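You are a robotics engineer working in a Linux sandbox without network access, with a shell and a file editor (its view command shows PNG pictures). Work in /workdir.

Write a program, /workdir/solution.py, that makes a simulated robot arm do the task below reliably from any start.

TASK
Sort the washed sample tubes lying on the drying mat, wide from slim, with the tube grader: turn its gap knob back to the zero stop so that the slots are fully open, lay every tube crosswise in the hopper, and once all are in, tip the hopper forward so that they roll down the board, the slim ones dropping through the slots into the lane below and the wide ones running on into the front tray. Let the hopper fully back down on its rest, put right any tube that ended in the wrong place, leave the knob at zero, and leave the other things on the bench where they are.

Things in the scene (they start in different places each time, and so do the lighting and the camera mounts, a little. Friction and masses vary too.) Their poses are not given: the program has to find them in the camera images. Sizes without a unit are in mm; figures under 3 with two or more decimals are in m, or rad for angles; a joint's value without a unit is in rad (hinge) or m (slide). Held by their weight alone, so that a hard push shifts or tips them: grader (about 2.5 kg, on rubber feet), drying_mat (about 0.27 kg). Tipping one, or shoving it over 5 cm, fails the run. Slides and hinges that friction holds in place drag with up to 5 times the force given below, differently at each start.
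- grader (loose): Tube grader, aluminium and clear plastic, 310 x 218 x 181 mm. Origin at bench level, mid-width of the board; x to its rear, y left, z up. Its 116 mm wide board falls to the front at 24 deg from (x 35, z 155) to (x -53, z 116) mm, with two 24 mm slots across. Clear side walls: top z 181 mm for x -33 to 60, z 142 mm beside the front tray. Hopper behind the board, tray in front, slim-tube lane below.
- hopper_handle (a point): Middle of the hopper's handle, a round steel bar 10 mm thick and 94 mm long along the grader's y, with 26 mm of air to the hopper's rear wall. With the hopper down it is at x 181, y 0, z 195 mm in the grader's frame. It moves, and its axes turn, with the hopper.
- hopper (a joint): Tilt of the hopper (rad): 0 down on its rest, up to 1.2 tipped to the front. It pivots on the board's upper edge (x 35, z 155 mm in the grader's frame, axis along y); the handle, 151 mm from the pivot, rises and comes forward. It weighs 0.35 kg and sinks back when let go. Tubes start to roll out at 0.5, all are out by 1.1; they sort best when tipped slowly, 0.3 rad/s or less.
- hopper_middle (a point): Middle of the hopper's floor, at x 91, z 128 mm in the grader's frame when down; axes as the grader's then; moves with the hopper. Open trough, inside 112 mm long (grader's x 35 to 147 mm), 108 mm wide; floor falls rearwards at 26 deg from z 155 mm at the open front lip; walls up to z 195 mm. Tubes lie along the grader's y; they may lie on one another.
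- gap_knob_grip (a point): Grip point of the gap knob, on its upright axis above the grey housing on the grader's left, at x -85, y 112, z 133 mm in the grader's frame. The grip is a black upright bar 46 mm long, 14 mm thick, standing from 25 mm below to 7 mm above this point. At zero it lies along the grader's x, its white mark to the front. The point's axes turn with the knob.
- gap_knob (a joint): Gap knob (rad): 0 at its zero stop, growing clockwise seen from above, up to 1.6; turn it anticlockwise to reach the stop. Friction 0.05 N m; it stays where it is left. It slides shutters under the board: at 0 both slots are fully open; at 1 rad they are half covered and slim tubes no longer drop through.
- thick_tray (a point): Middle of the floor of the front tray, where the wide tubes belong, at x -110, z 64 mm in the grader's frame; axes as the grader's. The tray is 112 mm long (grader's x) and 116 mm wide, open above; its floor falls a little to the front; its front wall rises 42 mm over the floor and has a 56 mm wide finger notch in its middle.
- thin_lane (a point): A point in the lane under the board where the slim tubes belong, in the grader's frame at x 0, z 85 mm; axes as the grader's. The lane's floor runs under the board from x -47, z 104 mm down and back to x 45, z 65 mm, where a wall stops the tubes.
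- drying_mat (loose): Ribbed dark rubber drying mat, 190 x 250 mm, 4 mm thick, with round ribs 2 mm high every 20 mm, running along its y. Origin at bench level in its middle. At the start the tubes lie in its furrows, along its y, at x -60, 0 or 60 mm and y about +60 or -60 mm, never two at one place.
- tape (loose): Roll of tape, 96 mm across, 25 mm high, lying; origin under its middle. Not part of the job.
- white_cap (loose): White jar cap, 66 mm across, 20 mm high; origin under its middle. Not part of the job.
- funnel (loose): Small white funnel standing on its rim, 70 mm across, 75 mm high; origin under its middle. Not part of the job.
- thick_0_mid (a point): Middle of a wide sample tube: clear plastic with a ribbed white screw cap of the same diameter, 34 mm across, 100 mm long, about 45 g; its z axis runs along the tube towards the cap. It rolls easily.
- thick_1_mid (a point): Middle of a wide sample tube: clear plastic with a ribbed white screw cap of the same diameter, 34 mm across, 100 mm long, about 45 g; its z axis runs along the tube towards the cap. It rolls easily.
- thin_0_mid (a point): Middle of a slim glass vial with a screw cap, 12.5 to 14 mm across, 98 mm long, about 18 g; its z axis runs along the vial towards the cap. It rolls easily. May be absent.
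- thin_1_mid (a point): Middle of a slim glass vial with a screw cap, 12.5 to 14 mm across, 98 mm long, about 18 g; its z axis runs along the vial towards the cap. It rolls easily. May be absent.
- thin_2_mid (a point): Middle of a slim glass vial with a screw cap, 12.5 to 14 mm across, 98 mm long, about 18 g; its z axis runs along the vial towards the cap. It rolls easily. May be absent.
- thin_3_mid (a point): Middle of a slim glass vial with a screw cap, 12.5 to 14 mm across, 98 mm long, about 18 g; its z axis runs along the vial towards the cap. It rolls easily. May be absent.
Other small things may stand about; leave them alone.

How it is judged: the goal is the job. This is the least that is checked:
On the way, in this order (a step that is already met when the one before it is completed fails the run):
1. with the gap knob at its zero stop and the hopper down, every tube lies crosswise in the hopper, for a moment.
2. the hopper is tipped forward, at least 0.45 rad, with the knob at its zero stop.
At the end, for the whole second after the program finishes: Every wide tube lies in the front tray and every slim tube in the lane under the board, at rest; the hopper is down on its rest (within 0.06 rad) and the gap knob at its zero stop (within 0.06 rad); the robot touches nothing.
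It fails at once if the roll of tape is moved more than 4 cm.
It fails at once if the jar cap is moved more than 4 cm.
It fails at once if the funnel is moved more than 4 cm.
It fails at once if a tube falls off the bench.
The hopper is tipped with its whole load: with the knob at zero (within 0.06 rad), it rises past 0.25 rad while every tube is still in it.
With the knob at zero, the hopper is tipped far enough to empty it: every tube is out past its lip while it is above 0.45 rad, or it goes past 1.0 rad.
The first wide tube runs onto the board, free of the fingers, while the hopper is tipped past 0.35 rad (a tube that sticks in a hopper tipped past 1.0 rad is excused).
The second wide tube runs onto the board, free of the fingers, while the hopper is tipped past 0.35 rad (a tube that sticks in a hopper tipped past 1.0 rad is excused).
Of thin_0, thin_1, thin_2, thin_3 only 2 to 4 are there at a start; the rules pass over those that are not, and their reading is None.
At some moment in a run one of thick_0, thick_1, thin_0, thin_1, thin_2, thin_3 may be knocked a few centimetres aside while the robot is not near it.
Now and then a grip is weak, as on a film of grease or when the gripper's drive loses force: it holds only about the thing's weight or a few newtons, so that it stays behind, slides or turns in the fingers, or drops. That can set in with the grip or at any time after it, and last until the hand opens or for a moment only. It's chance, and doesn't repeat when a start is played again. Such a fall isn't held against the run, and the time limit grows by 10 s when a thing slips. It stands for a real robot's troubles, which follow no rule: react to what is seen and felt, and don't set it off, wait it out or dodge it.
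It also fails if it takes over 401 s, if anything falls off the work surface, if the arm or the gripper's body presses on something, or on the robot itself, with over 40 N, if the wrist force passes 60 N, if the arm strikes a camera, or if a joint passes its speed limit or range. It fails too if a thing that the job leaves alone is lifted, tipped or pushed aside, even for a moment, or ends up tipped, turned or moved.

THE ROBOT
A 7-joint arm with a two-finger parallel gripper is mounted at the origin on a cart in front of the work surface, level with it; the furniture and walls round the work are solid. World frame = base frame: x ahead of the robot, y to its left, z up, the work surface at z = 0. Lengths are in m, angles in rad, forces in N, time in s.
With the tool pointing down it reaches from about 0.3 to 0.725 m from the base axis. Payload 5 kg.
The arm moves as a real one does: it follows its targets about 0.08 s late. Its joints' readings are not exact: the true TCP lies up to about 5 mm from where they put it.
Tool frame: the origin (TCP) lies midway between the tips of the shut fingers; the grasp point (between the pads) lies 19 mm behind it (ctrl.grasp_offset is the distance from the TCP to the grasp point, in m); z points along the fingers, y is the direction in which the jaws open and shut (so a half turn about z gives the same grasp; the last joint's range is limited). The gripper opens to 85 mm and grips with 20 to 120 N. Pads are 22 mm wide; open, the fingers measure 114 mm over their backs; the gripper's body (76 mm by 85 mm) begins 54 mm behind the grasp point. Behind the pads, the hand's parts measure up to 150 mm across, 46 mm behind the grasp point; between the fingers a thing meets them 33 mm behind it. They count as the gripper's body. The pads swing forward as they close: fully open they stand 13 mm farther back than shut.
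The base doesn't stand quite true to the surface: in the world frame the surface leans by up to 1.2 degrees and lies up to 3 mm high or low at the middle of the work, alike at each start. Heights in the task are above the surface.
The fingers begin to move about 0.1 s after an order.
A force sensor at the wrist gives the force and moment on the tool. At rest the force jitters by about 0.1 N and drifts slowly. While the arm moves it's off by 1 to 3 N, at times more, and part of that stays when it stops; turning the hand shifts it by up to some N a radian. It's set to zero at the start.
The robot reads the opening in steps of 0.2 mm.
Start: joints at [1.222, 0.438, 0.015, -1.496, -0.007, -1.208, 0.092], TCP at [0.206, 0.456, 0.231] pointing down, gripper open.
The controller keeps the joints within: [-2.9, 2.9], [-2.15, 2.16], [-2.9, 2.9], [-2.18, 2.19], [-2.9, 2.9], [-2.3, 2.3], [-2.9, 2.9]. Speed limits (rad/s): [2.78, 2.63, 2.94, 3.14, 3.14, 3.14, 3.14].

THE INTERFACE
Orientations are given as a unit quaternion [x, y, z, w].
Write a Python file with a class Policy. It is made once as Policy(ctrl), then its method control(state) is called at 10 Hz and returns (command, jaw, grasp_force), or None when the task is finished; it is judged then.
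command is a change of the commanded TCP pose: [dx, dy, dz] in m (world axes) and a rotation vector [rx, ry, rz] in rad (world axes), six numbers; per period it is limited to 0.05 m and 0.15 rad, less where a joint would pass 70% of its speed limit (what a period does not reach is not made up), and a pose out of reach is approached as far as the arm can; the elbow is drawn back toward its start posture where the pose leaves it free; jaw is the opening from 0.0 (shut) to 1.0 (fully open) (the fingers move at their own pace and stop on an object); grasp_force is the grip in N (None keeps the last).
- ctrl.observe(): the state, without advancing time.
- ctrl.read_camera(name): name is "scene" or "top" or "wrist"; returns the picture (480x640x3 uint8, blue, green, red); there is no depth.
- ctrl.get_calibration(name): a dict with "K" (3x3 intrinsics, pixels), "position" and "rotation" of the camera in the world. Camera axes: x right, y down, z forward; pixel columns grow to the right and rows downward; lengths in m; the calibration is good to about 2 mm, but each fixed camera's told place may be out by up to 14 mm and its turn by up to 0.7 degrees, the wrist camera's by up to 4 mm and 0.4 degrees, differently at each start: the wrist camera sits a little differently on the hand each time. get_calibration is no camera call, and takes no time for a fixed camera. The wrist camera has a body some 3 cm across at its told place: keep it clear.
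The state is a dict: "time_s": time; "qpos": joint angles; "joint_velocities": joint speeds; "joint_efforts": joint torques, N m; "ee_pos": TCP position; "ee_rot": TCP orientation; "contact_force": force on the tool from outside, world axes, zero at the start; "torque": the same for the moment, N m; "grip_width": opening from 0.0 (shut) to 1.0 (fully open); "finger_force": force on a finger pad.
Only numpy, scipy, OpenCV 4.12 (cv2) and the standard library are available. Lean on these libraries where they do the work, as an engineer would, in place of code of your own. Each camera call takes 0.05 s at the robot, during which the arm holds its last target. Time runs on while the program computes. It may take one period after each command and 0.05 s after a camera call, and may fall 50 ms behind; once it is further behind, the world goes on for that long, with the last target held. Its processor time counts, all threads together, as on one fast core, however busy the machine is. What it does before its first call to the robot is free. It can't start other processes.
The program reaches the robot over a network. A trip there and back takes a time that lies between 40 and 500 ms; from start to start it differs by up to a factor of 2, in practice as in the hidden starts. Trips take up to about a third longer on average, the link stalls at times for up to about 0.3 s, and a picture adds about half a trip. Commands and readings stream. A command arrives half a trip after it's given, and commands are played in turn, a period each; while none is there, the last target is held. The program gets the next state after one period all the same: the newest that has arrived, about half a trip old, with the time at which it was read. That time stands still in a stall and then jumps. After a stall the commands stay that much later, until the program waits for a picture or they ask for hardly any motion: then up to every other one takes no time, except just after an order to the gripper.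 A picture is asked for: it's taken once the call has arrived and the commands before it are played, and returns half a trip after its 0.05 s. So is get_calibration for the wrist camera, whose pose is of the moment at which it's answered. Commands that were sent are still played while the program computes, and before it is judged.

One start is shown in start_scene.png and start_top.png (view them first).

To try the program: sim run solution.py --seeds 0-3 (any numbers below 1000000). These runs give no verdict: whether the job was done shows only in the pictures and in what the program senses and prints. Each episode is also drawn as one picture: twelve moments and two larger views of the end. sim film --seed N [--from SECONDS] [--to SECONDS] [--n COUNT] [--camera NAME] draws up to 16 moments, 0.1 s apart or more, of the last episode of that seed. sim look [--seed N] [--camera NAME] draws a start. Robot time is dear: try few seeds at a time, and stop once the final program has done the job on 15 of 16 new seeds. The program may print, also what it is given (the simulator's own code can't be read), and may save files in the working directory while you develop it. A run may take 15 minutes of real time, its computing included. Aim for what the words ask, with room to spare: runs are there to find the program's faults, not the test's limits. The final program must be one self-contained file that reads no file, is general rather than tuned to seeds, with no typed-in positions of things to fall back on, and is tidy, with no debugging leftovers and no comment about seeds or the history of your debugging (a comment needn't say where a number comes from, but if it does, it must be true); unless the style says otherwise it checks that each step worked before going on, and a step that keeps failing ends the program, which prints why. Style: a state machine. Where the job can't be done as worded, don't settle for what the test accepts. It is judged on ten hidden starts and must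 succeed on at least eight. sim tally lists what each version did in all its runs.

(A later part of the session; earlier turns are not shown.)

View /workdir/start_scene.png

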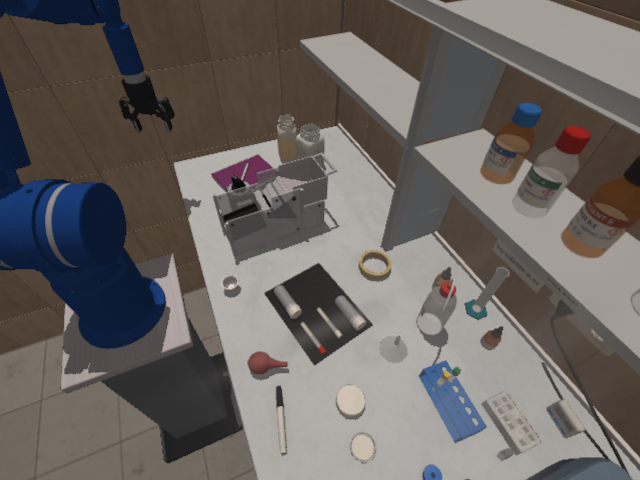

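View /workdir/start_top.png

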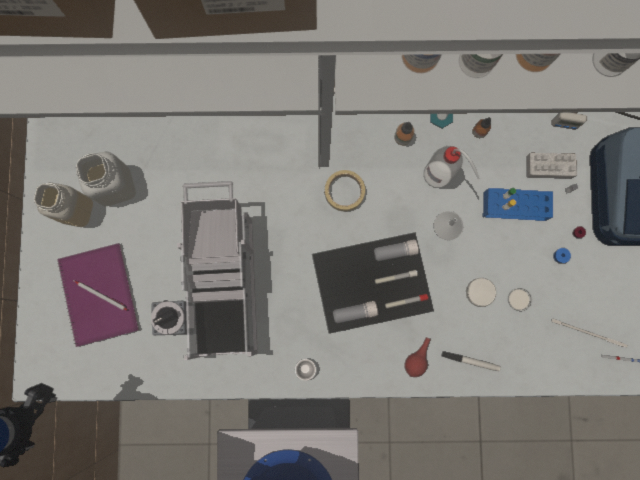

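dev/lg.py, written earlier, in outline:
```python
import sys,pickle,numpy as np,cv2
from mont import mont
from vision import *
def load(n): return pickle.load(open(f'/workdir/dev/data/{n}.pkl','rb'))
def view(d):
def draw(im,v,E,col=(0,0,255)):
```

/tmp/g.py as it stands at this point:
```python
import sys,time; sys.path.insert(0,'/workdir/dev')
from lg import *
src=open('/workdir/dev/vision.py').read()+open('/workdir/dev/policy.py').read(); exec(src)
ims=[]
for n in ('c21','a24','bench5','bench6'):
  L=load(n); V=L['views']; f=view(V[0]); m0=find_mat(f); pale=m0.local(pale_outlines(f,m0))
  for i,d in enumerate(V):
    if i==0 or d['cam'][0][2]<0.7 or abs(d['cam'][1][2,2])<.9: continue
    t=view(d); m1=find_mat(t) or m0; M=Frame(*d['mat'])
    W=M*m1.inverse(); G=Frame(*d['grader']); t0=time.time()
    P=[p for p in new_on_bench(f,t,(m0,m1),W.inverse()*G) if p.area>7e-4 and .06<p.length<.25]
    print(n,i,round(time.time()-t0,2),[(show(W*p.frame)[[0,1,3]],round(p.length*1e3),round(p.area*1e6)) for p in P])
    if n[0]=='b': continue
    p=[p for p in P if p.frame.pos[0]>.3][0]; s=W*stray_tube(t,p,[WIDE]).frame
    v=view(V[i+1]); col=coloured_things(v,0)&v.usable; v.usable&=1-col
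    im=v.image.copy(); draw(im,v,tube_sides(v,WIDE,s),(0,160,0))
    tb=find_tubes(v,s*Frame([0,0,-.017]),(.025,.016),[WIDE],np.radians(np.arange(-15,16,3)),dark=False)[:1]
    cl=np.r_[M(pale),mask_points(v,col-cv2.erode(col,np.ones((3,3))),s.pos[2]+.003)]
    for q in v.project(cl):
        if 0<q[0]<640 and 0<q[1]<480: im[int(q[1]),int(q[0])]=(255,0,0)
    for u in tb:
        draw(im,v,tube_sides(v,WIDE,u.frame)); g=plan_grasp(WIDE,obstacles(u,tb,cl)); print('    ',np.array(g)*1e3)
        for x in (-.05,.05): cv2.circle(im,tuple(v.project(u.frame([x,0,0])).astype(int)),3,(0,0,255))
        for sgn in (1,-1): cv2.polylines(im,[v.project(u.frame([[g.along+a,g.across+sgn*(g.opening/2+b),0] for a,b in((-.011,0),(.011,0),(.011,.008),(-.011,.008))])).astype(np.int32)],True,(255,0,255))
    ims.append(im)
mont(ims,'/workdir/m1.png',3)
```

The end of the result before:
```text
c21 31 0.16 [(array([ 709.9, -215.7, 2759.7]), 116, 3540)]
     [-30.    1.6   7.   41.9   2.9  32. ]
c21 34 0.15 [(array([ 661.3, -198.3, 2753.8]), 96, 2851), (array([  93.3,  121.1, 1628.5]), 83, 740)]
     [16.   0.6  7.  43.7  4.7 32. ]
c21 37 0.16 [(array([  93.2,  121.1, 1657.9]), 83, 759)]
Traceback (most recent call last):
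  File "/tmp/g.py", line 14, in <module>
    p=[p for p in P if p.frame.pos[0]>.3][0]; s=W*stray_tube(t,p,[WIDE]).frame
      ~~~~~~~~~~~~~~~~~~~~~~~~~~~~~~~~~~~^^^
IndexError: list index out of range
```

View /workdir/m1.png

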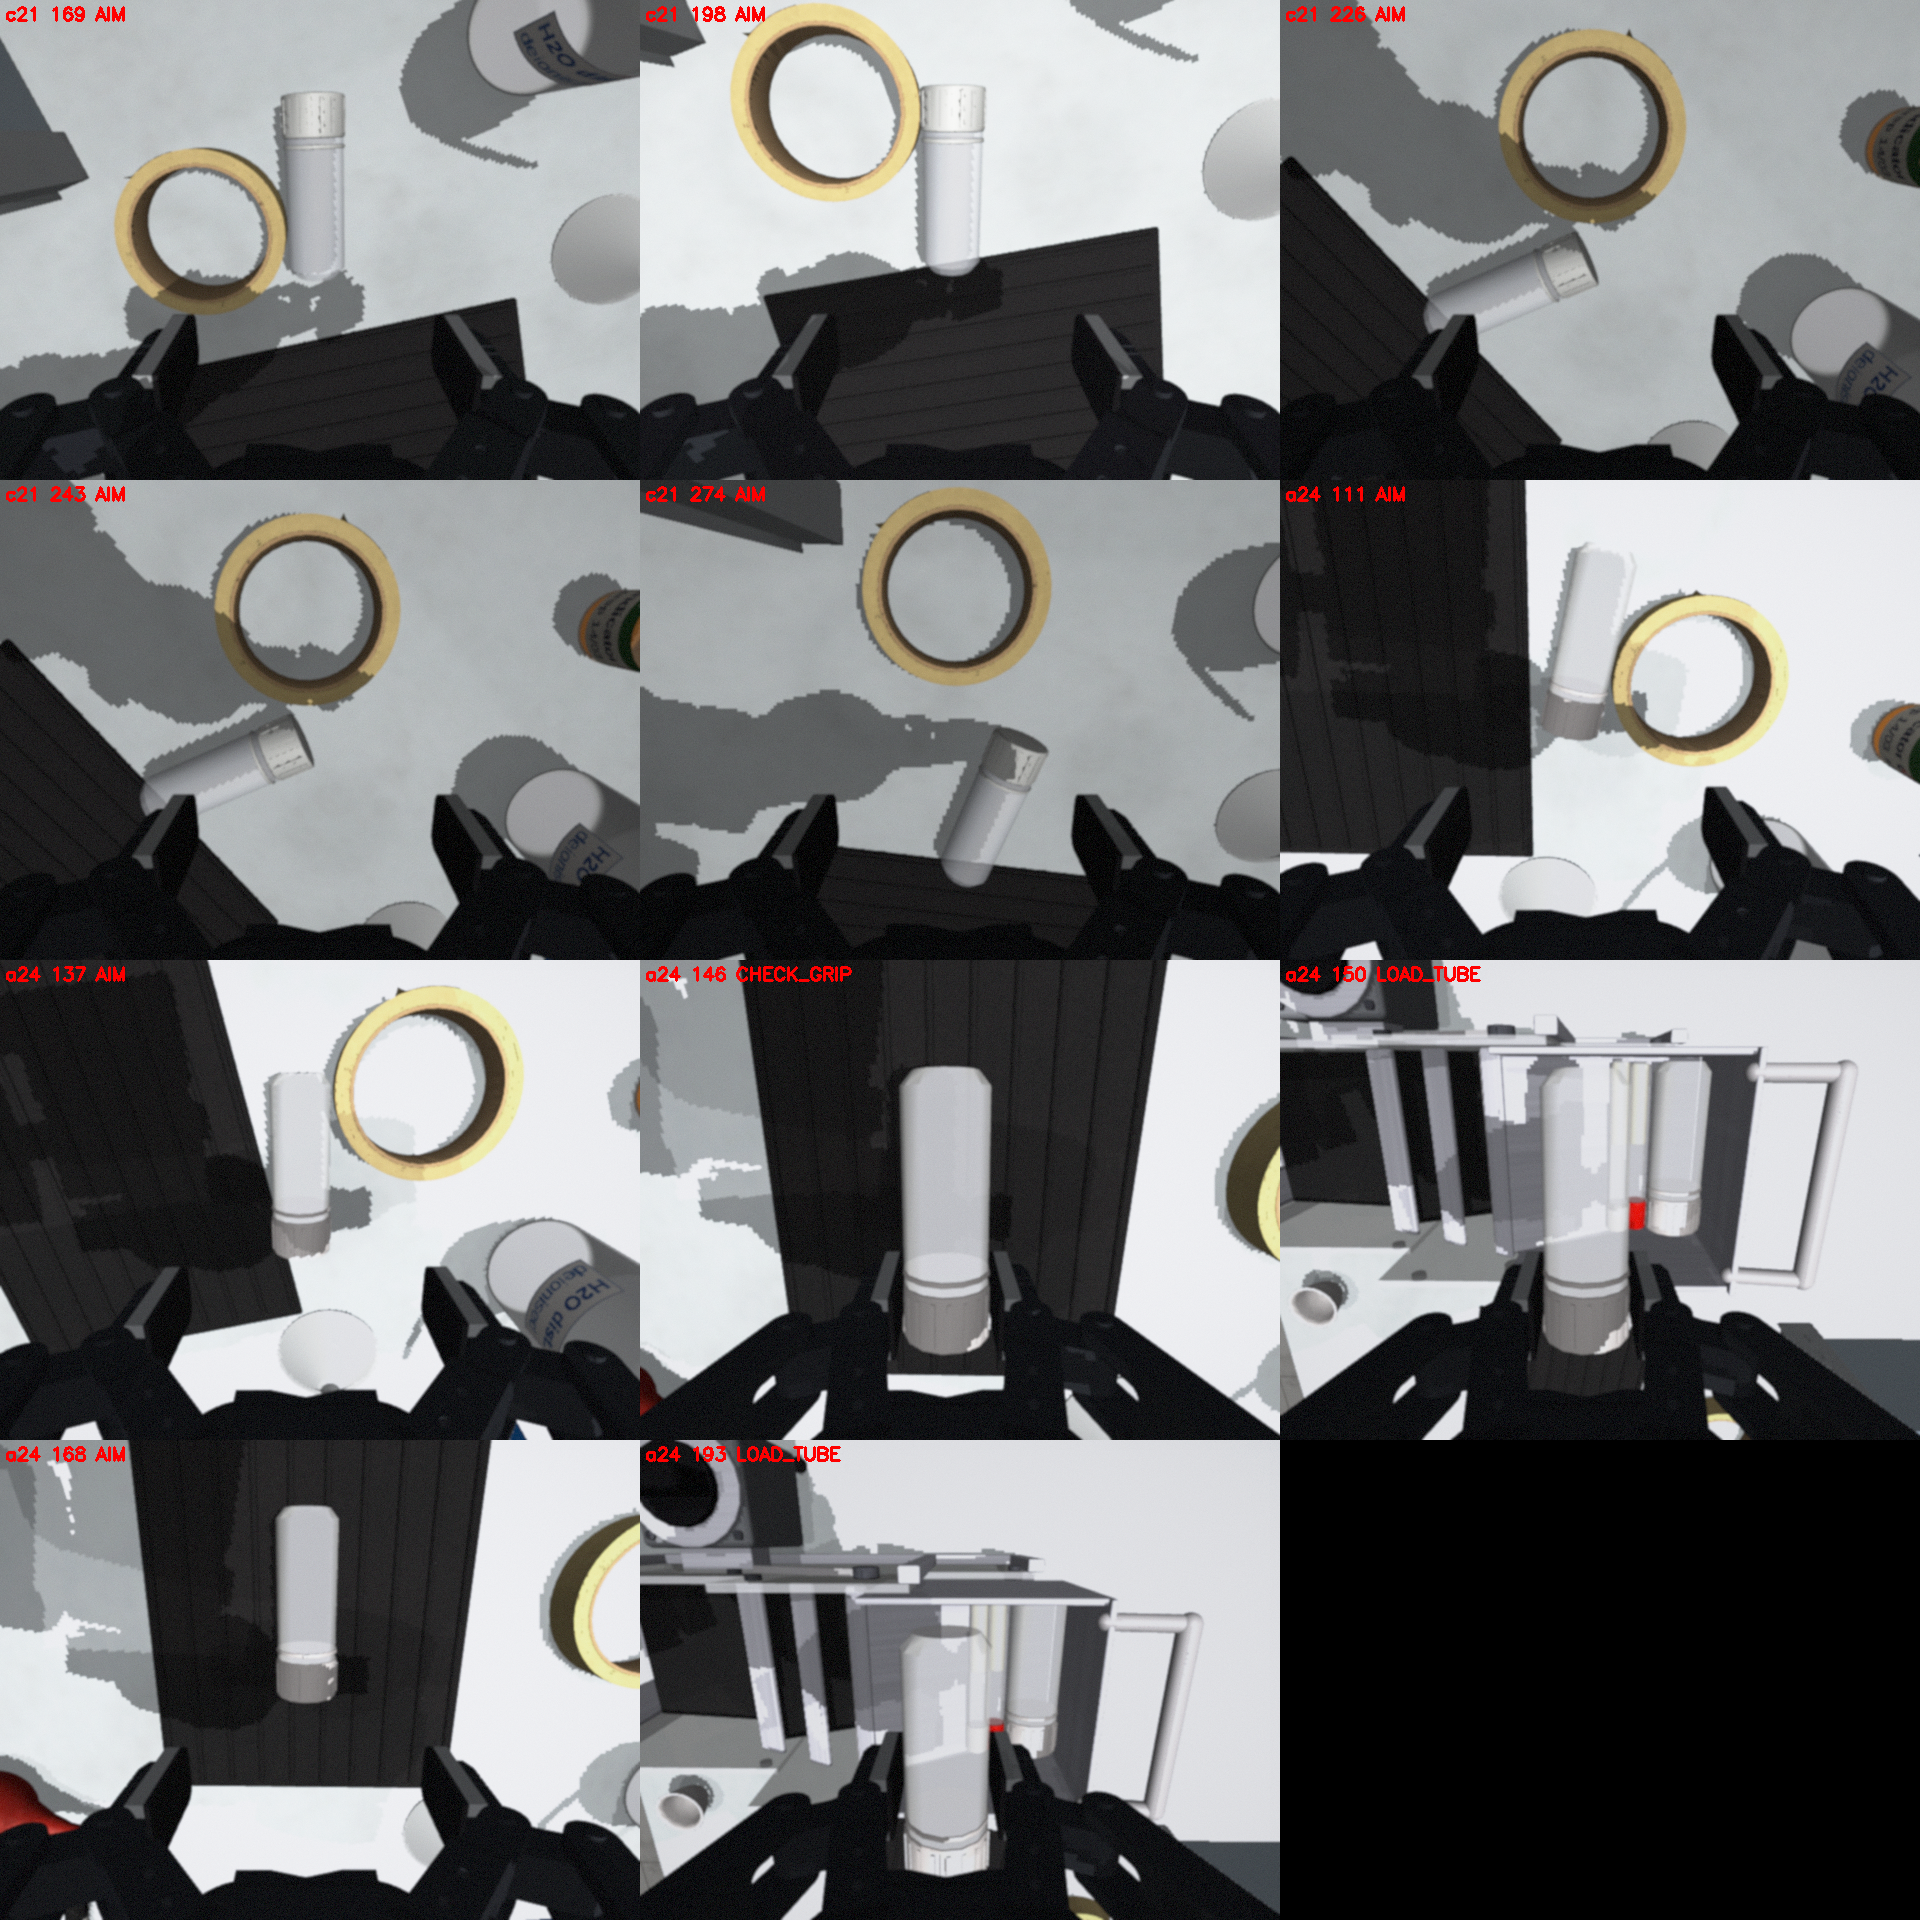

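```bash
cd /workdir/dev; sed -i "s/    if n\[0\]=='b': continue/    if n[0]=='b' or (n=='c21' and i>35): continue/" /tmp/g.py; python3 /tmp/g.py
```

View /workdir/m1.png

```text
c21 31 0.16 [(array([ 709.9, -215.7, 2759.7]), 116, 3540)]
     [-30.    1.6   7.   41.9   2.9  32. ]
c21 34 0.15 [(array([ 661.3, -198.3, 2753.8]), 96, 2851), (array([  93.3,  121.1, 1628.5]), 83, 740)]
     [16.   0.6  7.  43.7  4.7 32. ]
c21 37 0.16 [(array([  93.2,  121.1, 1657.9]), 83, 759)]
c21 40 0.15 [(array([  95.1,  120.6, 1629.1]), 83, 754)]
c21 43 0.16 [(array([ 702.5, -121. ,   26.8]), 98, 1255), (array([  93.1,  120.6, 1659.3]), 83, 783)]
a24 21 0.16 [(array([ 658.6, -198.6, 1178.2]), 106, 4211)]
     [ 0.   1.2  7.  38.5 -1.7 32. ]
a24 24 0.15 [(array([ 658.6, -219.5,  265.3]), 149, 6184)]
     [-24.   0.   7.  45.   6.  32.]
bench5 12 0.15 [(array([ 336.4, -142.6, 1494.3]), 110, 5321), (array([ 415.4, -250.2, 1407.9]), 106, 3408), (array([  93.4,  104. , 2533.7]), 108, 2524), (array([ 694.8,  561.3, 2904.5]), 62, 2023), (array([ 456.1,  -35.5, 3037.5]), 101, 1511), (array([ 235.7,  415. , 1318.8]), 126, 1312)]
bench6 10 0.15 [(array([ 379.1, -150.2, 1635.8]), 106, 5101), (array([ 479.9, -200.4, 1521.3]), 107, 3500), (array([496.4, -26.6,  31. ]), 100, 1415)]
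```

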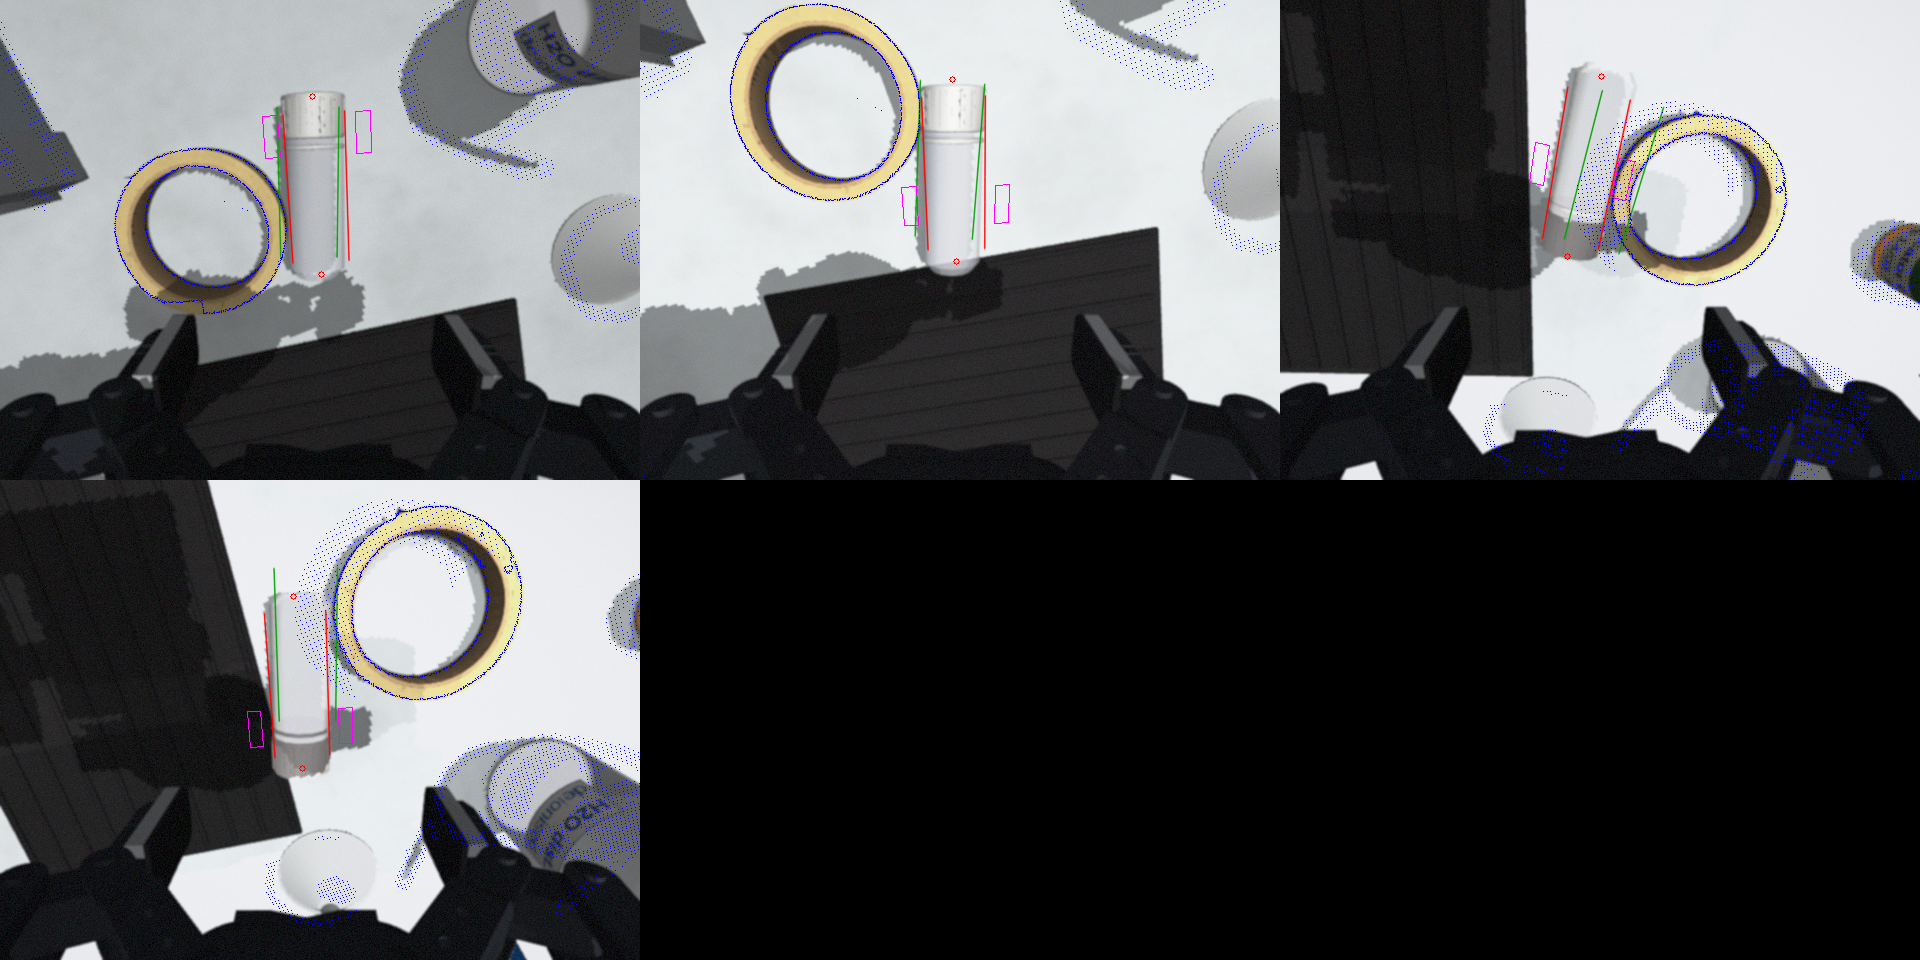

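```bash
cd /workdir/dev; cat > /tmp/g2.py <<'E'
import sys; sys.path.insert(0,'/workdir/dev')
from lg import *
ims=[]
for n in ('a20','c21','a22','a23','a24','a25','a8','bench6'):
    L=load(n); im=L['views'][0]['image'] if n!='bench6' else L['views'][10]['image']
    f=cv2.blur(im,(3,3)).astype(np.float32); c=np.ptp(f,axis=2)/(f.max(2)+30)
    o=im.copy(); o[c>.08]=(255,255,0); o[c>.13]=(0,255,0); o[c>.22]=(0,0,255)
    ims.append(cv2.resize(o[140:380,250:490],None,fx=2,fy=2,interpolation=0))
mont(ims,'/workdir/m1.png',4)
E
python3 /tmp/g2.py
```

View /workdir/m1.png

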